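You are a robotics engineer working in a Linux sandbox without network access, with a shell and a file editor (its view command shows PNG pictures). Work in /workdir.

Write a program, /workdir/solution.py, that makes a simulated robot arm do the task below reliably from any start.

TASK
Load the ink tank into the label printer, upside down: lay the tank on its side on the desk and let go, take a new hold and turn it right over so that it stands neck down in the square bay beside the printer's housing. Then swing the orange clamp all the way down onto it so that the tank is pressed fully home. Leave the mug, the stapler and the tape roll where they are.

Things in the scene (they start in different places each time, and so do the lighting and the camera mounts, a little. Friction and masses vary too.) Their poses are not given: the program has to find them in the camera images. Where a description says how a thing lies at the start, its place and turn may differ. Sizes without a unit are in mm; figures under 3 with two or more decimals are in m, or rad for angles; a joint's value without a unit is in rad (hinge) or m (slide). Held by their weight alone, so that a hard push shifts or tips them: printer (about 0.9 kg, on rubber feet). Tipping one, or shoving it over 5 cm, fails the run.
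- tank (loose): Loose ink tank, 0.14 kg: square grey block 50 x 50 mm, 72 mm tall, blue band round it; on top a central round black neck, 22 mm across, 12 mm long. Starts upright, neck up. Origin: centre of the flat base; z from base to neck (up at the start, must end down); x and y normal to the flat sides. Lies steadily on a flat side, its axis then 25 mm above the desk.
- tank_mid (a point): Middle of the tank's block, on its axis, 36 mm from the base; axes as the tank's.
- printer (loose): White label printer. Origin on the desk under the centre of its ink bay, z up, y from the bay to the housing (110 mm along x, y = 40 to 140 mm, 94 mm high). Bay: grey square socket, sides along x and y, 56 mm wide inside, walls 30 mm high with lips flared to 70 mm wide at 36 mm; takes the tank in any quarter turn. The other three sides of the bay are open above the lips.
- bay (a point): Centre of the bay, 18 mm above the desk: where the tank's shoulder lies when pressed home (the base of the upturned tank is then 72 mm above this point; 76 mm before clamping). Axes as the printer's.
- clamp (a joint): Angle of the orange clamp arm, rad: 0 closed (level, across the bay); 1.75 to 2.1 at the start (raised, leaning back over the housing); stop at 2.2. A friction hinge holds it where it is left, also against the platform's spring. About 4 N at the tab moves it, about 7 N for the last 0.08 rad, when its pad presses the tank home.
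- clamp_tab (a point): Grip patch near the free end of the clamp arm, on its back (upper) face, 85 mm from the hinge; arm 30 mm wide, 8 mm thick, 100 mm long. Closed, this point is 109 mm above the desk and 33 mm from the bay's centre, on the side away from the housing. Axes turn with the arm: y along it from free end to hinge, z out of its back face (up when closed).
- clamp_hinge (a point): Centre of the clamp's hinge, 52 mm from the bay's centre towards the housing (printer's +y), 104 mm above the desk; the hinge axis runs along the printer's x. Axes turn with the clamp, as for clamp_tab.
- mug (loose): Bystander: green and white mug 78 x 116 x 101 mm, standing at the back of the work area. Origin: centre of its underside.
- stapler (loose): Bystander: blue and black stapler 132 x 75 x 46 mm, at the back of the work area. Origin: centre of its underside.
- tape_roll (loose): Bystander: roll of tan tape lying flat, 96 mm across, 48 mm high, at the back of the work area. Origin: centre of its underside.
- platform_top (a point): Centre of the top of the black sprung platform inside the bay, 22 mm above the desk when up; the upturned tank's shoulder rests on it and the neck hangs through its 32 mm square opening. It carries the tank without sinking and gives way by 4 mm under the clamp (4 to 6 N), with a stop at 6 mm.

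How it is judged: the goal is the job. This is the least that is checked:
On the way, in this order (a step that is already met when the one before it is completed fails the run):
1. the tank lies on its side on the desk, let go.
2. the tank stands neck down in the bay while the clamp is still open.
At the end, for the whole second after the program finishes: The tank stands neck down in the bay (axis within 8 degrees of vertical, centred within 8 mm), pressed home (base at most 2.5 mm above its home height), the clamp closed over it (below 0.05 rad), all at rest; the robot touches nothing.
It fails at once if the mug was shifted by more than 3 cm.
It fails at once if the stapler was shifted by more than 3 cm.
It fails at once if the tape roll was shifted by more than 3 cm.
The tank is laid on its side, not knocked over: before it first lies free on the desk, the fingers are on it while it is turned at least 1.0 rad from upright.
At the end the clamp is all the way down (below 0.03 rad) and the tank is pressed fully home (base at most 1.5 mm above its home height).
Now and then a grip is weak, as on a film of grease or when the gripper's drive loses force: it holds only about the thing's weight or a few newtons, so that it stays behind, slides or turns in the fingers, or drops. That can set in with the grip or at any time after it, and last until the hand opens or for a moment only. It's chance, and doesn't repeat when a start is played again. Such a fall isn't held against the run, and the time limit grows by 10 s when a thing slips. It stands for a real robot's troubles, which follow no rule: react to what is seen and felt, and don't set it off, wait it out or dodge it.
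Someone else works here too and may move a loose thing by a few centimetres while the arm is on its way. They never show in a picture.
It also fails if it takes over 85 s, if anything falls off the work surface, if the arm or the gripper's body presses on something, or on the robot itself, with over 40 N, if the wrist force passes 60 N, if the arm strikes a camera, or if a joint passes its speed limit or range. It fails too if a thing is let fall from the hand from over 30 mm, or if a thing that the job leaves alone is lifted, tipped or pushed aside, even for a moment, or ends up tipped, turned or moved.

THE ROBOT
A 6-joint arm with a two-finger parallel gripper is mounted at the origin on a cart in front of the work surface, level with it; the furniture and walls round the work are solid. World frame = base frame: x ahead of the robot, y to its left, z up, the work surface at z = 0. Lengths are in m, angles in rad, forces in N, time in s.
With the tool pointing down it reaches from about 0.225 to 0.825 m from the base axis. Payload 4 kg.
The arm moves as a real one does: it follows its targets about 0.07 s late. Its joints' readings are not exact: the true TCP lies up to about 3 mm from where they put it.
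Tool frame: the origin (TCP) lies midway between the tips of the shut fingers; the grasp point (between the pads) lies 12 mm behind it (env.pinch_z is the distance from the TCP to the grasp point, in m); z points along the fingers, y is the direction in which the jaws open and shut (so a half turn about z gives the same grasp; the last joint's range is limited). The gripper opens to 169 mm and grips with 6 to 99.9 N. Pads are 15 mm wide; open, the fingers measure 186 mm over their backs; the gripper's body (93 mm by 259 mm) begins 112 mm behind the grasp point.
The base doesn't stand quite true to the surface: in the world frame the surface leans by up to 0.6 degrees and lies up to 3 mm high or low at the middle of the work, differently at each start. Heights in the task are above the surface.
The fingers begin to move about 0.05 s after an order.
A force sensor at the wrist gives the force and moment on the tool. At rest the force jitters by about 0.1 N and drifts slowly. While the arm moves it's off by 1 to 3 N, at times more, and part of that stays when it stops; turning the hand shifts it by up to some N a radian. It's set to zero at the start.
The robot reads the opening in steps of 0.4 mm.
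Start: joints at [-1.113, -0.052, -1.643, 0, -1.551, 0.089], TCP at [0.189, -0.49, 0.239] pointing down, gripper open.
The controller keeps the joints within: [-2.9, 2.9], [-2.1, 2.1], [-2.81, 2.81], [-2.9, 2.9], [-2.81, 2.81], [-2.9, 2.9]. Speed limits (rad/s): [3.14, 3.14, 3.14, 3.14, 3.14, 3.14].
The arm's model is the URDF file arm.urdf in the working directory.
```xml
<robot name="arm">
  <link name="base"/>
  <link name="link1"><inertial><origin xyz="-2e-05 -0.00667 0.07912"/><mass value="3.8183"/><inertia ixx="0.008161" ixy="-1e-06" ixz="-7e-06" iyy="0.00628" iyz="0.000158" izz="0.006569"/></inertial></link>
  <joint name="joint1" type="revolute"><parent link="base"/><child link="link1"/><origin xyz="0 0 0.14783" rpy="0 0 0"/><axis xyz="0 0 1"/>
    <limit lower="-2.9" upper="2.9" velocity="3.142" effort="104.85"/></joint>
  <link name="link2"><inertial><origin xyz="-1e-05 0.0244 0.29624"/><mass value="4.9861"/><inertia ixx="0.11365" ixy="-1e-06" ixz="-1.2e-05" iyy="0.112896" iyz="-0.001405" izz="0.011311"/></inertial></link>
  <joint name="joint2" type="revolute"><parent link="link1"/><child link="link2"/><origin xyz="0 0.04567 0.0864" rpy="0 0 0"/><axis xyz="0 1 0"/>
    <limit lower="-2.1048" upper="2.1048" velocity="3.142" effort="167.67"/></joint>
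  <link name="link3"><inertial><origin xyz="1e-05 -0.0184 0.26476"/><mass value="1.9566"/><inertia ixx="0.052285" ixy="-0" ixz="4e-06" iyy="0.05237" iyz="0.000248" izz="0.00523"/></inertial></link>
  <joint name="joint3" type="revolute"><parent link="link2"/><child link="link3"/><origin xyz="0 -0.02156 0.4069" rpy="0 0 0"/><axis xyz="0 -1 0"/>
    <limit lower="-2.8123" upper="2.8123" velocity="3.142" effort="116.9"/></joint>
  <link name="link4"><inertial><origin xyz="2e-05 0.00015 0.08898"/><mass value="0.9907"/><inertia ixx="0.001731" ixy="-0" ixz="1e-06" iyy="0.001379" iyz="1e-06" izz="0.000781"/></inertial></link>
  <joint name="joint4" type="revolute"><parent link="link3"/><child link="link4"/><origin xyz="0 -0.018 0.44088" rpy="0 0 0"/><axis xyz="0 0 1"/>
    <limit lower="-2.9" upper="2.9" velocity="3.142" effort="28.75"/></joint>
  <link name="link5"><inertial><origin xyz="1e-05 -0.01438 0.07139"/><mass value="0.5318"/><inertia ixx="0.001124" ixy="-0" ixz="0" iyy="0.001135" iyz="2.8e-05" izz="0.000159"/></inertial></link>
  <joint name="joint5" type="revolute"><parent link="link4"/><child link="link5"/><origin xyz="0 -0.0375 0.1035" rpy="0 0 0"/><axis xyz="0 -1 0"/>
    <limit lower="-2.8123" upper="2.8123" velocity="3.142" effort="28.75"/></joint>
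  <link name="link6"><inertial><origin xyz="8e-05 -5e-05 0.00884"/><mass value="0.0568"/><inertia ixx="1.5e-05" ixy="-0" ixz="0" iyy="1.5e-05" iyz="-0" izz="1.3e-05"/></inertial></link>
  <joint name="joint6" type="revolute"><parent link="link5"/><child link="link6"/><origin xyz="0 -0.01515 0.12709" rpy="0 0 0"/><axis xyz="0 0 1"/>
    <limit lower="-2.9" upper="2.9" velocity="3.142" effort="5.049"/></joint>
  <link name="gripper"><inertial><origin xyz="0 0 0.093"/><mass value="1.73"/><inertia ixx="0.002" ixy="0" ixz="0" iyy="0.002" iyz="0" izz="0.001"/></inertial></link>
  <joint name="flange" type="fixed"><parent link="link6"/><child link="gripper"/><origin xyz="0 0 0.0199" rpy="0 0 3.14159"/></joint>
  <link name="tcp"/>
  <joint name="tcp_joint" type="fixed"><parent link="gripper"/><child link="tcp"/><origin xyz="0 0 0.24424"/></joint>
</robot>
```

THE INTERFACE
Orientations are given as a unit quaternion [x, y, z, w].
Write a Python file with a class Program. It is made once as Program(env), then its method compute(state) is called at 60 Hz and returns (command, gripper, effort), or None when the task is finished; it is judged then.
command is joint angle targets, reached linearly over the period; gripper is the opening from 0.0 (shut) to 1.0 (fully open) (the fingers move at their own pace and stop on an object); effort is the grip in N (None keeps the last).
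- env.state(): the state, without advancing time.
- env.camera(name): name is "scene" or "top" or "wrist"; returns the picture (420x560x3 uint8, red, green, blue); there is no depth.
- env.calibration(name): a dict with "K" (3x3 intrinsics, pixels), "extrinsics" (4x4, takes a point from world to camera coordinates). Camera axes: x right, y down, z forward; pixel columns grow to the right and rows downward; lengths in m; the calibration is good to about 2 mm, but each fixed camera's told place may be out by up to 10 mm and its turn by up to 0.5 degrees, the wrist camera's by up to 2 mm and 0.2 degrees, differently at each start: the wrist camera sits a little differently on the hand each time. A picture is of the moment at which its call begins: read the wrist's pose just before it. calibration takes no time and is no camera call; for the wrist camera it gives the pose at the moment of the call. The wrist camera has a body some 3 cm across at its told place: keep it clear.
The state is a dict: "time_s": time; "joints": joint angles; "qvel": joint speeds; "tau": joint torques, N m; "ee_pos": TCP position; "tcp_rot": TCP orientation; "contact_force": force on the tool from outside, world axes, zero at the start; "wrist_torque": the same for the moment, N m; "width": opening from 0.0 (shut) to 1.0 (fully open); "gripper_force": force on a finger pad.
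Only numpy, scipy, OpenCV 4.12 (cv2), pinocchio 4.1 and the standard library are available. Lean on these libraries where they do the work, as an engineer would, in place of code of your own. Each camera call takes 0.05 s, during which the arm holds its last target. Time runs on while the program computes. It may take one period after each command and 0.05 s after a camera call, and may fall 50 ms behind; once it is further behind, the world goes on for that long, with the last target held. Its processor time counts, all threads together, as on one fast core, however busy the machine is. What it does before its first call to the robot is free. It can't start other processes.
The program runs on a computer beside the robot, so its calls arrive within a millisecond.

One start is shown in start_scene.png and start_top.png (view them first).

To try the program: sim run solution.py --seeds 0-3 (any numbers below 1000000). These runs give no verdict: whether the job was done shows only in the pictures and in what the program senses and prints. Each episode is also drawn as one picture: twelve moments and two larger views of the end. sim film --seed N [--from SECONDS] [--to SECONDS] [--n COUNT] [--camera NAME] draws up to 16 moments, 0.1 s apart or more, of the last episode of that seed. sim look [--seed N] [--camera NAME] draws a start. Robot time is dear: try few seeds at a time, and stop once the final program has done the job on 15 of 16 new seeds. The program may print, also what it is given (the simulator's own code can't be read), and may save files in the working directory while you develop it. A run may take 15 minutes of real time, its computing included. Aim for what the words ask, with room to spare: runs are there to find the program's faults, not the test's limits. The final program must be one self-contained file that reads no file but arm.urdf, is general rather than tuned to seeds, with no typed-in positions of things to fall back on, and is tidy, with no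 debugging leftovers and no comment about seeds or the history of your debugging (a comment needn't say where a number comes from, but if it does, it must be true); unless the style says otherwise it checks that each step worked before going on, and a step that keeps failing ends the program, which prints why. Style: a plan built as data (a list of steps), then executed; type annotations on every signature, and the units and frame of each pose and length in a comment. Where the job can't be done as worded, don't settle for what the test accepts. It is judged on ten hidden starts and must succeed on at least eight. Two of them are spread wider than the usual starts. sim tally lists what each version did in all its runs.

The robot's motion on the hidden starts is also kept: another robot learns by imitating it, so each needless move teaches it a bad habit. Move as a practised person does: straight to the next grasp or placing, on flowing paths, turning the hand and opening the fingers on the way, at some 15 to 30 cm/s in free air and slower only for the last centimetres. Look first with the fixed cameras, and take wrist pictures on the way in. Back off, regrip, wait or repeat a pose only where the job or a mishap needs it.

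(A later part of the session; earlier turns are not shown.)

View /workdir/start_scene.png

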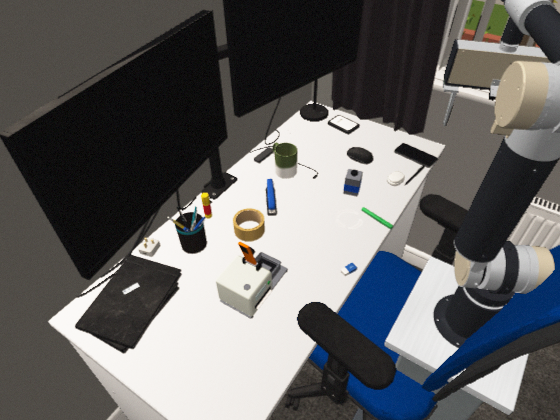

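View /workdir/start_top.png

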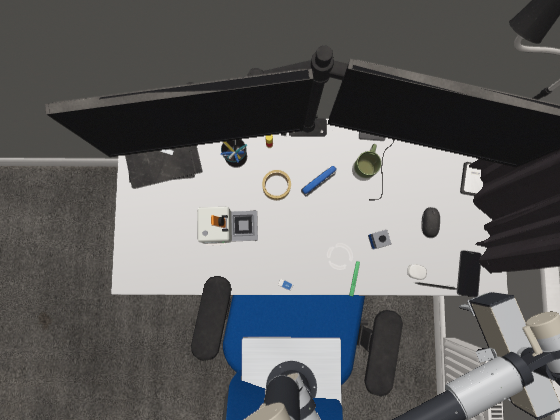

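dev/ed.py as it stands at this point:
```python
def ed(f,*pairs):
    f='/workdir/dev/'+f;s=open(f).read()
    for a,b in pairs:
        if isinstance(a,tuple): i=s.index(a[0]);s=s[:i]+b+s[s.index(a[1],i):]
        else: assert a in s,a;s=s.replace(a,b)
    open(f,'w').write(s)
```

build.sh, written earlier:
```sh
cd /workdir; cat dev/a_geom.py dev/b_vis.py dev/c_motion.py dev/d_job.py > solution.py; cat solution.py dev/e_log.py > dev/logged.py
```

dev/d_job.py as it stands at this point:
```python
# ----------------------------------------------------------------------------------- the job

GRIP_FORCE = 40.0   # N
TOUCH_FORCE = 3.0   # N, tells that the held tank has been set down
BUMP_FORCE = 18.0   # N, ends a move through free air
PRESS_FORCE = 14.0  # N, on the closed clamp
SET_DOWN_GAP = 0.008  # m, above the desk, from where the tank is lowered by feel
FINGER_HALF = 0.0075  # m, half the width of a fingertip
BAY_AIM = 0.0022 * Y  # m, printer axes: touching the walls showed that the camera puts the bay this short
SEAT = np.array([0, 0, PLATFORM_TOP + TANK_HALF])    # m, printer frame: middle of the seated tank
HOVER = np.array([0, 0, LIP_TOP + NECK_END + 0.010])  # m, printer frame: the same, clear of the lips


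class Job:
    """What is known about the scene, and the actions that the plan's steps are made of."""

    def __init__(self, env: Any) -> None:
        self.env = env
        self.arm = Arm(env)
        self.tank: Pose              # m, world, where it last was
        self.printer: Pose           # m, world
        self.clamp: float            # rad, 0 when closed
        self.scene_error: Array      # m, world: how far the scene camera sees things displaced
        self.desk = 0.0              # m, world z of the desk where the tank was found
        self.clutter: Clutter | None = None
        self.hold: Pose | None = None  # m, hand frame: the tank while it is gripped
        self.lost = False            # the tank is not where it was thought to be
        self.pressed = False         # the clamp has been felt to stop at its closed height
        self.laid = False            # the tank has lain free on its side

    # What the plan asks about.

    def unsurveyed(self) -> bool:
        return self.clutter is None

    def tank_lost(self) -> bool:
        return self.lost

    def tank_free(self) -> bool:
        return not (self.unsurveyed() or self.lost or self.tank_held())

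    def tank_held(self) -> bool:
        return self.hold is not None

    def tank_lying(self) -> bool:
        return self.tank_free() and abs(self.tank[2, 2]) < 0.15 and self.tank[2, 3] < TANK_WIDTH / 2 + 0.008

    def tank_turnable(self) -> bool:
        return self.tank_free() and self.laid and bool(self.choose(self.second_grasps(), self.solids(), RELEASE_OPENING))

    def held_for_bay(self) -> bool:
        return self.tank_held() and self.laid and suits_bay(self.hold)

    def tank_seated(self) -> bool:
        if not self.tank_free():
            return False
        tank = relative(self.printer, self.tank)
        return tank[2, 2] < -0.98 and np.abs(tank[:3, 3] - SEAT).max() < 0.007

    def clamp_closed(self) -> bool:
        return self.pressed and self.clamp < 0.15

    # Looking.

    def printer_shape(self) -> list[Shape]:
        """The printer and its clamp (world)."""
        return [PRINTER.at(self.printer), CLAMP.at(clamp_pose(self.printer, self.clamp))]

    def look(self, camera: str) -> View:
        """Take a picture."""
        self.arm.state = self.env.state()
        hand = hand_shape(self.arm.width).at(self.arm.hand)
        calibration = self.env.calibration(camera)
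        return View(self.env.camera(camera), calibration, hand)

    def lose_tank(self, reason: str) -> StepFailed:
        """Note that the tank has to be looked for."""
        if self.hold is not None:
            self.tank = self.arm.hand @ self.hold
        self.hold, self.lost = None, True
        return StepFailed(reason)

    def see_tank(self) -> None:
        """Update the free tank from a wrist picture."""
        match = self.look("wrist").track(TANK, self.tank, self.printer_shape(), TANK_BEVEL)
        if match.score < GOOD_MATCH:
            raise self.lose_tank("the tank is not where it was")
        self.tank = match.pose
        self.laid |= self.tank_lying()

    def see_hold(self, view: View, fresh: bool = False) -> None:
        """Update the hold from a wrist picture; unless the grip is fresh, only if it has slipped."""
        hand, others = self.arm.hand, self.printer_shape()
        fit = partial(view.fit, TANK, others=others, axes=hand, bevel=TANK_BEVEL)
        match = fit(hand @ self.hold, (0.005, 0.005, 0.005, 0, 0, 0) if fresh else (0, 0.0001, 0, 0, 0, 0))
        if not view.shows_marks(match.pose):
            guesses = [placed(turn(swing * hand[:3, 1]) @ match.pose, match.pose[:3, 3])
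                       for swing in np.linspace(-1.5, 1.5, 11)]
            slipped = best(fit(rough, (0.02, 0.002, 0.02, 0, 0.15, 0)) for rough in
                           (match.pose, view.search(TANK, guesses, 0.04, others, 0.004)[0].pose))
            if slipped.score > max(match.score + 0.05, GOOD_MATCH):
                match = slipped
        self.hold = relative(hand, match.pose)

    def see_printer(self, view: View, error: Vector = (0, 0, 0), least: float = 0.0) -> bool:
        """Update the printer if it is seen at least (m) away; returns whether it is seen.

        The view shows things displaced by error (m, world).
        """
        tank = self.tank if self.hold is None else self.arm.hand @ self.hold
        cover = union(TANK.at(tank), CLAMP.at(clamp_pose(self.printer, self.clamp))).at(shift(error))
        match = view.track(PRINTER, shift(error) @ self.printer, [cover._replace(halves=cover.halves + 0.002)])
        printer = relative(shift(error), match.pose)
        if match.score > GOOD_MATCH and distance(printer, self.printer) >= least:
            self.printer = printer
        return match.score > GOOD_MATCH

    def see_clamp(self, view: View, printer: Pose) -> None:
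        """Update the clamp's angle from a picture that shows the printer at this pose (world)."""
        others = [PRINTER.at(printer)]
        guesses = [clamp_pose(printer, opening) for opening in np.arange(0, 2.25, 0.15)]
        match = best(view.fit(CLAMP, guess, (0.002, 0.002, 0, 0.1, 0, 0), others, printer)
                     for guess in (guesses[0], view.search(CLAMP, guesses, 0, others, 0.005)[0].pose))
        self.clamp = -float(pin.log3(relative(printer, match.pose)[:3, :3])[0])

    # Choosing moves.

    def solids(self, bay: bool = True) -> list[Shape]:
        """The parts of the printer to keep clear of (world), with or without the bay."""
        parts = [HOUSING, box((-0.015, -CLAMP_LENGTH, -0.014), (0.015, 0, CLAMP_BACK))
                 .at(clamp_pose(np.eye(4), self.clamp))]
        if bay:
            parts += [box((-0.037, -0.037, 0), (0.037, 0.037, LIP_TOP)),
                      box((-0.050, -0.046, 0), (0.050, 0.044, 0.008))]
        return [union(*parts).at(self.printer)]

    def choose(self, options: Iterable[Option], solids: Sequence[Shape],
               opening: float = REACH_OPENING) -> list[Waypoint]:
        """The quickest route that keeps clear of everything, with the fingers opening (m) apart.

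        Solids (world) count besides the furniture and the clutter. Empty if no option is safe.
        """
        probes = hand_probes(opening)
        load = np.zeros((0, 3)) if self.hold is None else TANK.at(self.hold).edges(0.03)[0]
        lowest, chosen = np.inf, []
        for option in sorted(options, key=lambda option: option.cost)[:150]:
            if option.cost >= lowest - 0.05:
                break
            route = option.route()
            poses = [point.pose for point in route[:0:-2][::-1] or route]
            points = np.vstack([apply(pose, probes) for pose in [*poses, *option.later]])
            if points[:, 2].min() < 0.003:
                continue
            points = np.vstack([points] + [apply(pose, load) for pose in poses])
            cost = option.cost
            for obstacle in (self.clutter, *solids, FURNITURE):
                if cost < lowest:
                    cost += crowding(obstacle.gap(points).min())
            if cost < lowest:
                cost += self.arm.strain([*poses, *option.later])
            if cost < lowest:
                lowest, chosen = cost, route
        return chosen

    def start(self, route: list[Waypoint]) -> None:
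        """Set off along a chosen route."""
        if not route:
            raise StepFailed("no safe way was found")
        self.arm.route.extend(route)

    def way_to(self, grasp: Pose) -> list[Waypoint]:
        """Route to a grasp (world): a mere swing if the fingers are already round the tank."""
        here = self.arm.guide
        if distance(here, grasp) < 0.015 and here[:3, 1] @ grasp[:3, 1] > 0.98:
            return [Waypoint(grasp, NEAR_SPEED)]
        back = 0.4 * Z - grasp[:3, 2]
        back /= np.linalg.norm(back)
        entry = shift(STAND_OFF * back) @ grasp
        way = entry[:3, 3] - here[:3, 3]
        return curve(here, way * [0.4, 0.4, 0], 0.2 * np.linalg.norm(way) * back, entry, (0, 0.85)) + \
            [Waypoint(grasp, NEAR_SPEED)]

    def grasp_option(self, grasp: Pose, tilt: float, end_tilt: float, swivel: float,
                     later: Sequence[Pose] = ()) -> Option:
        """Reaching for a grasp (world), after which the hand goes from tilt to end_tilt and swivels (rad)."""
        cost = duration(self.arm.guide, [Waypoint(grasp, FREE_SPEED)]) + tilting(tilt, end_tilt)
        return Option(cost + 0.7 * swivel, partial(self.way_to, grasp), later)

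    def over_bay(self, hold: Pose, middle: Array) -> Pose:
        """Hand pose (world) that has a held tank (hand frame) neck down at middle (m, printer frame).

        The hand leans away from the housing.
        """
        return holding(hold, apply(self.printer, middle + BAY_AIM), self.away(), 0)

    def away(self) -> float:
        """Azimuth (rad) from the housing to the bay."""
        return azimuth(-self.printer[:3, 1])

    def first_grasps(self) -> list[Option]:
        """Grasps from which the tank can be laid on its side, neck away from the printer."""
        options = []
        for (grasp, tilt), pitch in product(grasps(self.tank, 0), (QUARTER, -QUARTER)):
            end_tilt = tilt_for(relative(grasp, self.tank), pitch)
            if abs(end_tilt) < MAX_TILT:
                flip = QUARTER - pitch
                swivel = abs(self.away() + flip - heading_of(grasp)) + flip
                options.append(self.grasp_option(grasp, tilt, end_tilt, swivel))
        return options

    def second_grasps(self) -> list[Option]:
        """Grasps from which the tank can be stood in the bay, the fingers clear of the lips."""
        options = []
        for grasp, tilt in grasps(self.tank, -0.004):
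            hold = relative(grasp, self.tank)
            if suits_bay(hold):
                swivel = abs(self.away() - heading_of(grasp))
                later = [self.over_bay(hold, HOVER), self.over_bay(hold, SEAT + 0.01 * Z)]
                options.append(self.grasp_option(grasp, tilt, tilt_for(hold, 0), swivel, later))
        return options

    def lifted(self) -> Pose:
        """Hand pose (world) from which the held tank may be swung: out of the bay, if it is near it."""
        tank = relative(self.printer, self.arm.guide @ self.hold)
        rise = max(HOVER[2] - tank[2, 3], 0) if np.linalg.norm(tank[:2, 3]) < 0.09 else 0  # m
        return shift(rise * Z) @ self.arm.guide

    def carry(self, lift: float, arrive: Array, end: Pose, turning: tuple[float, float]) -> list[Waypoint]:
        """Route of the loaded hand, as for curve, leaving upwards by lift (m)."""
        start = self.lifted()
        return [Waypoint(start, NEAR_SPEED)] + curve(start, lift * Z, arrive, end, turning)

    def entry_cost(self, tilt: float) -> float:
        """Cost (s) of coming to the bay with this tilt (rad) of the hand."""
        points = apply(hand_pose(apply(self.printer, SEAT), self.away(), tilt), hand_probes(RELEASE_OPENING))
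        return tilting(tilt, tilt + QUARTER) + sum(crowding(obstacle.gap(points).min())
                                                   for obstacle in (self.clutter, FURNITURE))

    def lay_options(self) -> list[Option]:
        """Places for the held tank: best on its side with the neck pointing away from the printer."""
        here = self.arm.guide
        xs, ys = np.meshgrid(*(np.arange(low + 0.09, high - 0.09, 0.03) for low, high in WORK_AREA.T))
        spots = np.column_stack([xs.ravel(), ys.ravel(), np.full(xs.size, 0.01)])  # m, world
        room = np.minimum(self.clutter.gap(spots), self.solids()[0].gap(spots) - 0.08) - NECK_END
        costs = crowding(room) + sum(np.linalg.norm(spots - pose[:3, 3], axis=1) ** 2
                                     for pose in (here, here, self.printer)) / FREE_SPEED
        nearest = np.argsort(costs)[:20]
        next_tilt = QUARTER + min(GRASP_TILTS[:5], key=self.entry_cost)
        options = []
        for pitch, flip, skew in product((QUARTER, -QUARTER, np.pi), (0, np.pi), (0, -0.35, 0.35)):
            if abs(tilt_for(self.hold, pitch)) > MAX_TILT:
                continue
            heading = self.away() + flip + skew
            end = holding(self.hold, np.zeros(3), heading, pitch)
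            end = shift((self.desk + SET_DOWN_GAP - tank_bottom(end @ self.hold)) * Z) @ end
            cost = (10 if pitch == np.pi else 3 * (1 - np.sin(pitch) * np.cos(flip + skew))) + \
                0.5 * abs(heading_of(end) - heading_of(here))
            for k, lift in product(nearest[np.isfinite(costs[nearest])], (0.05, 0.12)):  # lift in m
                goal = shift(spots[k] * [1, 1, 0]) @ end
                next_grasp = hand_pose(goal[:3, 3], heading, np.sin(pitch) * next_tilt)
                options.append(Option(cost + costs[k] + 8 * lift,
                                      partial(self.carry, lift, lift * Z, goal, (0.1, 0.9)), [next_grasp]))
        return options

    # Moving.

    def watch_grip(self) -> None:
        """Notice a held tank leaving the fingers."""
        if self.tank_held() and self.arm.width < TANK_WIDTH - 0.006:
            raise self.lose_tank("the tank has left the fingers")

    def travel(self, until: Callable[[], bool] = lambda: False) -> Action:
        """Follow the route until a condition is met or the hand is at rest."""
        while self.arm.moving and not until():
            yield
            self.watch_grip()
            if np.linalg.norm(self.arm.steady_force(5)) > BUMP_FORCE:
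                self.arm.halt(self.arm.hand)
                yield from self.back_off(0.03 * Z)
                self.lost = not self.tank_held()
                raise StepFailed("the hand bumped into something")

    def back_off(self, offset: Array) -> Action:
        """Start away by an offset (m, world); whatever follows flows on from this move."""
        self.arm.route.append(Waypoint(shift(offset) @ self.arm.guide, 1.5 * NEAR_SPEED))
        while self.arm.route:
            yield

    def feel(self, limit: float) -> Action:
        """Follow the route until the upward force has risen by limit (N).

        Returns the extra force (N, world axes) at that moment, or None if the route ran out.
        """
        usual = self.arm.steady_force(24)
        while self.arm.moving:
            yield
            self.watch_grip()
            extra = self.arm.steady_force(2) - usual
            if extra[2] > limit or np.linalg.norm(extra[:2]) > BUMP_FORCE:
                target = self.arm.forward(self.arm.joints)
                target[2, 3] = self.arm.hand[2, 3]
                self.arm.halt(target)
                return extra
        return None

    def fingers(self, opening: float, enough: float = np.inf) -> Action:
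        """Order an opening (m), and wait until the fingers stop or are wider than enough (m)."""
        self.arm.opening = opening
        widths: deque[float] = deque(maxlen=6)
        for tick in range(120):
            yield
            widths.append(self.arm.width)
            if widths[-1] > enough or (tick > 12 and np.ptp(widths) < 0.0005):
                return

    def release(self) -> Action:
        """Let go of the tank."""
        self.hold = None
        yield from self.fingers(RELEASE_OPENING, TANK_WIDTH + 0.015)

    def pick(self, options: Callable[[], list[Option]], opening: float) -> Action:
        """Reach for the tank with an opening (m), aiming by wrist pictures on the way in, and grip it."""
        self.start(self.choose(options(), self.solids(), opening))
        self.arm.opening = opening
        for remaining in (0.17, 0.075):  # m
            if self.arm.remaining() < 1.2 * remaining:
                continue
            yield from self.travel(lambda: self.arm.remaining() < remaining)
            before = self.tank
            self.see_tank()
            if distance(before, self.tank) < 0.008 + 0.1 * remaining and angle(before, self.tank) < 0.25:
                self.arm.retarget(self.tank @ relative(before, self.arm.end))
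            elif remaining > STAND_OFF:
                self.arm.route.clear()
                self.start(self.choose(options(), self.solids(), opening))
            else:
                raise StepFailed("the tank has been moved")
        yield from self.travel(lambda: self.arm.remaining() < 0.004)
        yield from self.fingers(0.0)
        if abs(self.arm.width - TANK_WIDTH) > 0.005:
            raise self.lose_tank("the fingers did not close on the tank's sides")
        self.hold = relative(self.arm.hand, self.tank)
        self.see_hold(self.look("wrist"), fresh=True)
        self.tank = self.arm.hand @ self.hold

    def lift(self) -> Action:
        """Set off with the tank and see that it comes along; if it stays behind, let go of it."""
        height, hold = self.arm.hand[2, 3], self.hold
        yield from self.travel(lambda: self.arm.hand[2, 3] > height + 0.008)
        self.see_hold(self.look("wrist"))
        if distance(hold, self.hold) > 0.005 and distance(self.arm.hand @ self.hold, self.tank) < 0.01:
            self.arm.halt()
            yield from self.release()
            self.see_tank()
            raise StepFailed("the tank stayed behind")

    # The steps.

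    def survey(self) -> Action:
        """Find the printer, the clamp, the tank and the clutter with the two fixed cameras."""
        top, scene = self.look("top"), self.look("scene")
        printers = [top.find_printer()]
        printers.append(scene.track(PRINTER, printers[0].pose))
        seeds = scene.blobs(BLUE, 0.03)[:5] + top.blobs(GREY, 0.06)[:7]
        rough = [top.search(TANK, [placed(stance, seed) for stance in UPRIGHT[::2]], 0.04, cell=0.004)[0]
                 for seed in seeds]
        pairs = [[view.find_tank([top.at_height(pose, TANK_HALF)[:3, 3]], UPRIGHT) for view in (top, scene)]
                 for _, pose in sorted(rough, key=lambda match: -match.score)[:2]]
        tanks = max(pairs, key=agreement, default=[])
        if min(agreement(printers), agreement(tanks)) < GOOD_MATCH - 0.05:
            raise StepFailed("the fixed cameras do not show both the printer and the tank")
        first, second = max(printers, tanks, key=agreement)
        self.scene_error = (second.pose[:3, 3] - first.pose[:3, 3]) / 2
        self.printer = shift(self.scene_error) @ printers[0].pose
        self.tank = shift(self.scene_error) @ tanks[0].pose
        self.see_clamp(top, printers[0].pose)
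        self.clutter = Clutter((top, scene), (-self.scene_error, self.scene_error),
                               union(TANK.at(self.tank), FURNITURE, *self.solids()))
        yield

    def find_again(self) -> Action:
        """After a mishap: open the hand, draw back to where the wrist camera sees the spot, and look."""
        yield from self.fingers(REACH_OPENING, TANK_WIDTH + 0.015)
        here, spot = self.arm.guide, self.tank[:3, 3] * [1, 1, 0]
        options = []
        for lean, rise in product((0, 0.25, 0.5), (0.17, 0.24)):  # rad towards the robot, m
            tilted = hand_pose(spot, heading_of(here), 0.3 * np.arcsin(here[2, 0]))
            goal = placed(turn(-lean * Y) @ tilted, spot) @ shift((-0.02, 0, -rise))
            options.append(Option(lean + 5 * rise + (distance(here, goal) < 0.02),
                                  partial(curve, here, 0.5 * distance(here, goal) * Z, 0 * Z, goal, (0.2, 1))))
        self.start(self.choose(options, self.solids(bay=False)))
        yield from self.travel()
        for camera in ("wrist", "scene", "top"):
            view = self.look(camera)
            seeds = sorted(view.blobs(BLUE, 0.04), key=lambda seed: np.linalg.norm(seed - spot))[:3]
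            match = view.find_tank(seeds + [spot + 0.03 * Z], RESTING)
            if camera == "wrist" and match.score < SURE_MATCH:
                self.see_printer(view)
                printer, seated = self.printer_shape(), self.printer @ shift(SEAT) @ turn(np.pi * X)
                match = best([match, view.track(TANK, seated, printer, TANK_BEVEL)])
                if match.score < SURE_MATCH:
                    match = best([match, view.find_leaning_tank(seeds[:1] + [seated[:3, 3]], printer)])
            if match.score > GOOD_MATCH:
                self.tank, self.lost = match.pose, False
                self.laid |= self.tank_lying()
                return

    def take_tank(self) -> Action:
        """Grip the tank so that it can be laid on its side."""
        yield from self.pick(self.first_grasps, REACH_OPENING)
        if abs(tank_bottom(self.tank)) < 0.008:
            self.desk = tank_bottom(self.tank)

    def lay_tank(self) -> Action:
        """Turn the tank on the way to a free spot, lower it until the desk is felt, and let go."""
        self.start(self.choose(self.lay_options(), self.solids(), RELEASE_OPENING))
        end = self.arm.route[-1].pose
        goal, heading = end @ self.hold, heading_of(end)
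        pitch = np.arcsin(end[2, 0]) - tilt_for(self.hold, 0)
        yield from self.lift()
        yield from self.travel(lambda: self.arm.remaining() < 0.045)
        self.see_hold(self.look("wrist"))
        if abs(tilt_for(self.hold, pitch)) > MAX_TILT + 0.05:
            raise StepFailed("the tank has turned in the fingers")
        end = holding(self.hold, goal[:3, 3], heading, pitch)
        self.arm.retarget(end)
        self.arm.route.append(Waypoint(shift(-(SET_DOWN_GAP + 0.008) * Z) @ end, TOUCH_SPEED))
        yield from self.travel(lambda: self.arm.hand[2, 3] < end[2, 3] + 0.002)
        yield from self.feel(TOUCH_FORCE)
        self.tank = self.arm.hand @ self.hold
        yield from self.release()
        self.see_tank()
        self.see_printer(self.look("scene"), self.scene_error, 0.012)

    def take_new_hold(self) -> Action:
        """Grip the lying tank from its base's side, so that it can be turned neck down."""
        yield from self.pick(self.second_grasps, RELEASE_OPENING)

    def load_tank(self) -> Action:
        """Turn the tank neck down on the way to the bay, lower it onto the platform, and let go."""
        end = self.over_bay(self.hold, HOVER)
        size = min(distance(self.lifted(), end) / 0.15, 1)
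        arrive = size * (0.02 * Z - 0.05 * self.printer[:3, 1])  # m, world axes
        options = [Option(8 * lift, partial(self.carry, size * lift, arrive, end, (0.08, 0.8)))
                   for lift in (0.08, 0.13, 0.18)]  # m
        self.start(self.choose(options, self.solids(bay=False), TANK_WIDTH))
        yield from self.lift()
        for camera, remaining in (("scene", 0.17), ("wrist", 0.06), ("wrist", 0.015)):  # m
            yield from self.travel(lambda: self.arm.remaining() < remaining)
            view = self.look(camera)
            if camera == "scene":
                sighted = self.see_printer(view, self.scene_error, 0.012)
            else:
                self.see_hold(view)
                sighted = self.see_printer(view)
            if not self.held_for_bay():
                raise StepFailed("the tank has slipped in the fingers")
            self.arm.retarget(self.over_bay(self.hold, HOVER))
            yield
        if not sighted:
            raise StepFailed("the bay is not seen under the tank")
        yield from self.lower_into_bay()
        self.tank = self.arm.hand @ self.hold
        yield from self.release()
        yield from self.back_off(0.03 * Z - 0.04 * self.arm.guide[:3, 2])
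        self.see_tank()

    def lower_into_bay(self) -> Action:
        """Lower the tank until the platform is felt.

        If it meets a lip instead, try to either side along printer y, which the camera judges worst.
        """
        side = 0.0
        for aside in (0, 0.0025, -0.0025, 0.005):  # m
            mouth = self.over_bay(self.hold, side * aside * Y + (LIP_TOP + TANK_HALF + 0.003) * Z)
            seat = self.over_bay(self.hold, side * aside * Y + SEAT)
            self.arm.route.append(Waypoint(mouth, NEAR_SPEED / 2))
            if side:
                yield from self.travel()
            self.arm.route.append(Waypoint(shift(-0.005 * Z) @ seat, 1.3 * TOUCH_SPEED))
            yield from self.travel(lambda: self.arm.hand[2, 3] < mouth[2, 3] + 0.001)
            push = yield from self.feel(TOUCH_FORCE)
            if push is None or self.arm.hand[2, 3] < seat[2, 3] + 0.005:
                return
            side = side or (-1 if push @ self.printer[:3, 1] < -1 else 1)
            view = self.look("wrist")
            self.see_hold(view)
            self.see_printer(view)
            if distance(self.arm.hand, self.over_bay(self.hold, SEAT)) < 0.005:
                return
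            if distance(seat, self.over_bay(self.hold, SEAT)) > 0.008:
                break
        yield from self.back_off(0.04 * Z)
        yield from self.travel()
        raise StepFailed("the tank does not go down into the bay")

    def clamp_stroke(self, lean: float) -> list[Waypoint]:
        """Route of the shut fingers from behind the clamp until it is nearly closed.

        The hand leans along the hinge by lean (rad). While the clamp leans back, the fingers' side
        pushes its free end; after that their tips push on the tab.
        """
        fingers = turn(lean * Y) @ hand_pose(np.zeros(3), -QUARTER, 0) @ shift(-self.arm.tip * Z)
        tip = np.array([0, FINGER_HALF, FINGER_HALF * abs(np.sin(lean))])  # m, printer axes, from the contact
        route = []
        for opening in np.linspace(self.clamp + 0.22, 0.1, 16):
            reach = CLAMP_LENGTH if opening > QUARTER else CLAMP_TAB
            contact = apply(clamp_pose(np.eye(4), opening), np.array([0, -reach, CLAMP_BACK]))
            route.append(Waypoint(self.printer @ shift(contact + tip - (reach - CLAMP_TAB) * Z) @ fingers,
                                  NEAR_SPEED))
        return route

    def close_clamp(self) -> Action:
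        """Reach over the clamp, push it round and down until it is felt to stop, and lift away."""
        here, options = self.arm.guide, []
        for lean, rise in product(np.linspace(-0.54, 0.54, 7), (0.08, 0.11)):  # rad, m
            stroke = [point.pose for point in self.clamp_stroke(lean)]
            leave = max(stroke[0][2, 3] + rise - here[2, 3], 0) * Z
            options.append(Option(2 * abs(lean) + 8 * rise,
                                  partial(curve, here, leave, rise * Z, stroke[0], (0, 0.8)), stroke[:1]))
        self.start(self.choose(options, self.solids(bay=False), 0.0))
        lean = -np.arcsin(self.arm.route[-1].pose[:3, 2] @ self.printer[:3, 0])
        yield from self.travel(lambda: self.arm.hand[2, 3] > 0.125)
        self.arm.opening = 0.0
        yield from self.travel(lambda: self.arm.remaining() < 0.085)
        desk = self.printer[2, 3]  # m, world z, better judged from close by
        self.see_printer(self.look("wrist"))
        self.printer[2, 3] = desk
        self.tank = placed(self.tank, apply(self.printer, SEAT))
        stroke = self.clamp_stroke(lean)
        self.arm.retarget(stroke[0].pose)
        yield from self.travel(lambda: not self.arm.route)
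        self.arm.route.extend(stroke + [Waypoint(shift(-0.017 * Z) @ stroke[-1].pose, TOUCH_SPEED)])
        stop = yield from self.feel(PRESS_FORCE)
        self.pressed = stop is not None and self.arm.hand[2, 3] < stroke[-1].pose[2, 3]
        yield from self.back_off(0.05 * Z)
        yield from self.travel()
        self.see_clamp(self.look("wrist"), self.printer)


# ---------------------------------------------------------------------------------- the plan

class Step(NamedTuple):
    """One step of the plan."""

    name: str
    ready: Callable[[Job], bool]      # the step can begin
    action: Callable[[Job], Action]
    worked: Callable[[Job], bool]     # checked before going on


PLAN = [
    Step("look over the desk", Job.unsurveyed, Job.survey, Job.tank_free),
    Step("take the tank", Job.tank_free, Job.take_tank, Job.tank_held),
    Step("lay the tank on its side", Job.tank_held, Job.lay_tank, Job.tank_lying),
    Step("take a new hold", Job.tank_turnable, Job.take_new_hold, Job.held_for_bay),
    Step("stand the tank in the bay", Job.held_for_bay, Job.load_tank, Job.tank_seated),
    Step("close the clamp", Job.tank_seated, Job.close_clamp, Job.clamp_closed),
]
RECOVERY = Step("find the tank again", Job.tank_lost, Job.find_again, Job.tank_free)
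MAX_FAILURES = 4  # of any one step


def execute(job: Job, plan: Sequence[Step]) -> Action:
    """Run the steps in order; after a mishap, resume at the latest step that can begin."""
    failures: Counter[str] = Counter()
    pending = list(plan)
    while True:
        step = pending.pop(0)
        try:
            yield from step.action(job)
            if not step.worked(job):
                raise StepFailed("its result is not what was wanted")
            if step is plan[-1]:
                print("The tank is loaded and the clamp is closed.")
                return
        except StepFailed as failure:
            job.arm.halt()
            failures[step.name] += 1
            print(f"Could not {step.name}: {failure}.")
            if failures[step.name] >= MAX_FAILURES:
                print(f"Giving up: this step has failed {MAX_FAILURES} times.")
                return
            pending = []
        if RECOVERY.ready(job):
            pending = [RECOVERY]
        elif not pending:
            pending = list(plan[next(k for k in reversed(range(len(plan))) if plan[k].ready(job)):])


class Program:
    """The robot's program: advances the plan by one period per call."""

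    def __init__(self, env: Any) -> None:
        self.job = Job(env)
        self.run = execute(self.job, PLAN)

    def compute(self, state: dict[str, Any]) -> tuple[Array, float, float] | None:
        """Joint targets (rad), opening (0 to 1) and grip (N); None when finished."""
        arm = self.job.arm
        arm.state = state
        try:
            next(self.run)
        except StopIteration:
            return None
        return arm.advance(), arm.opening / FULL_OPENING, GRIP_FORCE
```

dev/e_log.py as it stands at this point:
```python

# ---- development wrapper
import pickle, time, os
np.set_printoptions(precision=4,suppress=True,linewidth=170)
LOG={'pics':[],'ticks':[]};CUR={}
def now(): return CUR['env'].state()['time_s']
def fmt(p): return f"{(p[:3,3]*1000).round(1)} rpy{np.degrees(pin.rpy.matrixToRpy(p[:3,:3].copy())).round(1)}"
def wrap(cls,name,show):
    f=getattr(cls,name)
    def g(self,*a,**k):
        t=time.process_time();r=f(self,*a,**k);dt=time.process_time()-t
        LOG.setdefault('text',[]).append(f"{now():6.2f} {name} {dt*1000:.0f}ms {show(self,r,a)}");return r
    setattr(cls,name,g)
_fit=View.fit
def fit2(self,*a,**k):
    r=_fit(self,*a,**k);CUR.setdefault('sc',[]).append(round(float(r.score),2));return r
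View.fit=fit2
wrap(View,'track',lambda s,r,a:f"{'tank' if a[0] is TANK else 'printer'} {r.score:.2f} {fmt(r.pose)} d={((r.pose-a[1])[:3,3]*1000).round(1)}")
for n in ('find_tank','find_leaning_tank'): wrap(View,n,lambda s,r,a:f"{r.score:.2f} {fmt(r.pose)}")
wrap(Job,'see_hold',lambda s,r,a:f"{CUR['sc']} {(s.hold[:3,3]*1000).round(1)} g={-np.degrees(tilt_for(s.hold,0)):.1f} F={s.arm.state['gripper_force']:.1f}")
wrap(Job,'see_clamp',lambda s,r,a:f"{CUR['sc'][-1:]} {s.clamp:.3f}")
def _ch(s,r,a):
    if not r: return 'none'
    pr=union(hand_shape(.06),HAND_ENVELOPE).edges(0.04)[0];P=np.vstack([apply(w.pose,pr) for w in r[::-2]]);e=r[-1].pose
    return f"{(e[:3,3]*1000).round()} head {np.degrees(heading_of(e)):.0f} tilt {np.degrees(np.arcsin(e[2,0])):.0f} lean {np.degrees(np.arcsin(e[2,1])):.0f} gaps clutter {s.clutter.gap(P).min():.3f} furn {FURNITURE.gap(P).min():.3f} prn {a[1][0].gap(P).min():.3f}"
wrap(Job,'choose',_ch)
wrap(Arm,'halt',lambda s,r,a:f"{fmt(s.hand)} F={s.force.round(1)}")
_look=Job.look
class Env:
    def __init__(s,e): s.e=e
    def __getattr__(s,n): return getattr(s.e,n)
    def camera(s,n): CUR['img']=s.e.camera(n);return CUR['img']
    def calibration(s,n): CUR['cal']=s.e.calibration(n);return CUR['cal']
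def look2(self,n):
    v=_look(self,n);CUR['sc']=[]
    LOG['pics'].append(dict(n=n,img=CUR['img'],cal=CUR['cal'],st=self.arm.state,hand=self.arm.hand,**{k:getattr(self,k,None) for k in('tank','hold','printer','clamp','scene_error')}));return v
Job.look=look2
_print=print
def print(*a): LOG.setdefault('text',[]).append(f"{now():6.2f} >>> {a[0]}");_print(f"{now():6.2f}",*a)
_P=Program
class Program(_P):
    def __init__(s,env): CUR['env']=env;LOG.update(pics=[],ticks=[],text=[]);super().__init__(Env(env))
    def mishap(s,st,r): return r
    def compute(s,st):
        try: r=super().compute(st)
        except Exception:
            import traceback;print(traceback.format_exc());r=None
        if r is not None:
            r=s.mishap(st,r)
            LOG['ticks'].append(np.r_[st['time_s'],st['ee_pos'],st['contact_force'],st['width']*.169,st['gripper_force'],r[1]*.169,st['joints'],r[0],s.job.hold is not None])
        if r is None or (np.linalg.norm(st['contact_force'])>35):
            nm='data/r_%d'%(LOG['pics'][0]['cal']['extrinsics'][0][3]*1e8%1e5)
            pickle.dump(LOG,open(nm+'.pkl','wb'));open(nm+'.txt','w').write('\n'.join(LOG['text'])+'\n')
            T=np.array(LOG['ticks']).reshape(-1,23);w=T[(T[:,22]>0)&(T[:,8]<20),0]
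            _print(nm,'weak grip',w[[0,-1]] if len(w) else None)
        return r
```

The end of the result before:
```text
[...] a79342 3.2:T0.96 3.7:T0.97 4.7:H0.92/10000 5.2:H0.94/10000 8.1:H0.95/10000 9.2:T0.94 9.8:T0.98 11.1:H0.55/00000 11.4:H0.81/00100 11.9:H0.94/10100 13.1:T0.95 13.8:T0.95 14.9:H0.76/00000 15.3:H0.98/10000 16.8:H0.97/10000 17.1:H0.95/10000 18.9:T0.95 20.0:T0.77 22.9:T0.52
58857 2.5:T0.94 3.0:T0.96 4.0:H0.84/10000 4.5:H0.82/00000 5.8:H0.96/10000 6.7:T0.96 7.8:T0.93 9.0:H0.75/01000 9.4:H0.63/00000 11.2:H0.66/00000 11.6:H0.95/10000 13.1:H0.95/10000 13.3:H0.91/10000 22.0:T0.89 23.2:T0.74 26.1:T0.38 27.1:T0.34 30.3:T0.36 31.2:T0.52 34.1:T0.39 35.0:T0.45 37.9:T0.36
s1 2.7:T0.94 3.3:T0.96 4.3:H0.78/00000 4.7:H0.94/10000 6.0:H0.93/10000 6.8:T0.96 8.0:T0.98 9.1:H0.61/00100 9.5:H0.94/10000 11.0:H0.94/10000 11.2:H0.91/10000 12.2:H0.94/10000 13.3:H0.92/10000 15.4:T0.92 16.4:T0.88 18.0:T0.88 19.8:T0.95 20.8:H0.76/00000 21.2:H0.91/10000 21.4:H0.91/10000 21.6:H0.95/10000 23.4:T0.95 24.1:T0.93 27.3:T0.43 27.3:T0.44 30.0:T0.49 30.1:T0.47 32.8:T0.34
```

```bash
cd /workdir/dev; python - <<'E'
from ed import ed
ed('d_job.py',("        if not view.shows_marks(match.pose):","        if match.score < SURE_MATCH or not view.shows_marks(match.pose):"))
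ed('e_log.py',("            _print(nm,'weak grip'","            _print(nm,'halts',[l.split()[0] for l in LOG['text'] if ' halt ' in l],'weak grip'"))
E
cd ..; sh dev/build.sh; sim run dev/logged.py --seeds 3,5,6,116,126,127 | grep -v drawn
```

```text
seed 3: ran (20.37 s, 0.57 s of it while the program computed)
  peaks (forces smoothed over 0.04 s; joint_speed as a share of its limit): {'wrist_N': 16.1, 'joint_speed': 0.59}; upsets: ['tank was moved 25 mm at 1.7 s']
  printed:
     19.07 The tank is loaded and the clamp is closed.
    data/r_49531 halts ['8.48', '14.23', '18.32'] weak grip None
seed 5: ran (18.47 s, 0.53 s of it while the program computed)
  peaks (forces smoothed over 0.04 s; joint_speed as a share of its limit): {'wrist_N': 17.2, 'joint_speed': 0.48}
  printed:
     17.17 The tank is loaded and the clamp is closed.
    data/r_43350 halts ['6.68', '12.45', '16.42'] weak grip None
seed 6: ran (19.59 s, 0.56 s of it while the program computed)
  peaks (forces smoothed over 0.04 s; joint_speed as a share of its limit): {'wrist_N': 17.78, 'joint_speed': 0.57}
  printed:
     18.29 The tank is loaded and the clamp is closed.
    data/r_6606 halts ['7.36', '13.12', '17.54'] weak grip None
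seed 116: ran (18.87 s, 0.59 s of it while the program computed)
  peaks (forces smoothed over 0.04 s; joint_speed as a share of its limit): {'wrist_N': 16.14, 'joint_speed': 0.53}
  printed:
     17.57 The tank is loaded and the clamp is closed.
    data/r_94446 halts ['6.94', '12.81', '16.82'] weak grip None
seed 126: ran (20.13 s, 0.75 s of it while the program computed)
  peaks (forces smoothed over 0.04 s; joint_speed as a share of its limit): {'wrist_N': 17.22, 'joint_speed': 0.63}; upsets: ['tank was moved 18 mm at 2.6 s']
  printed:
     18.83 The tank is loaded and the clamp is closed.
    data/r_70849 halts ['8.12', '13.98', '18.08'] weak grip None
seed 127: ran (19.13 s, 0.6 s of it while the program computed)
  peaks (forces smoothed over 0.04 s; joint_speed as a share of its limit): {'wrist_N': 17.02, 'joint_speed': 0.48}
  printed:
     17.83 The tank is loaded and the clamp is closed.
    data/r_10908 halts ['6.93', '13.00', '17.08'] weak grip None
6 run
```

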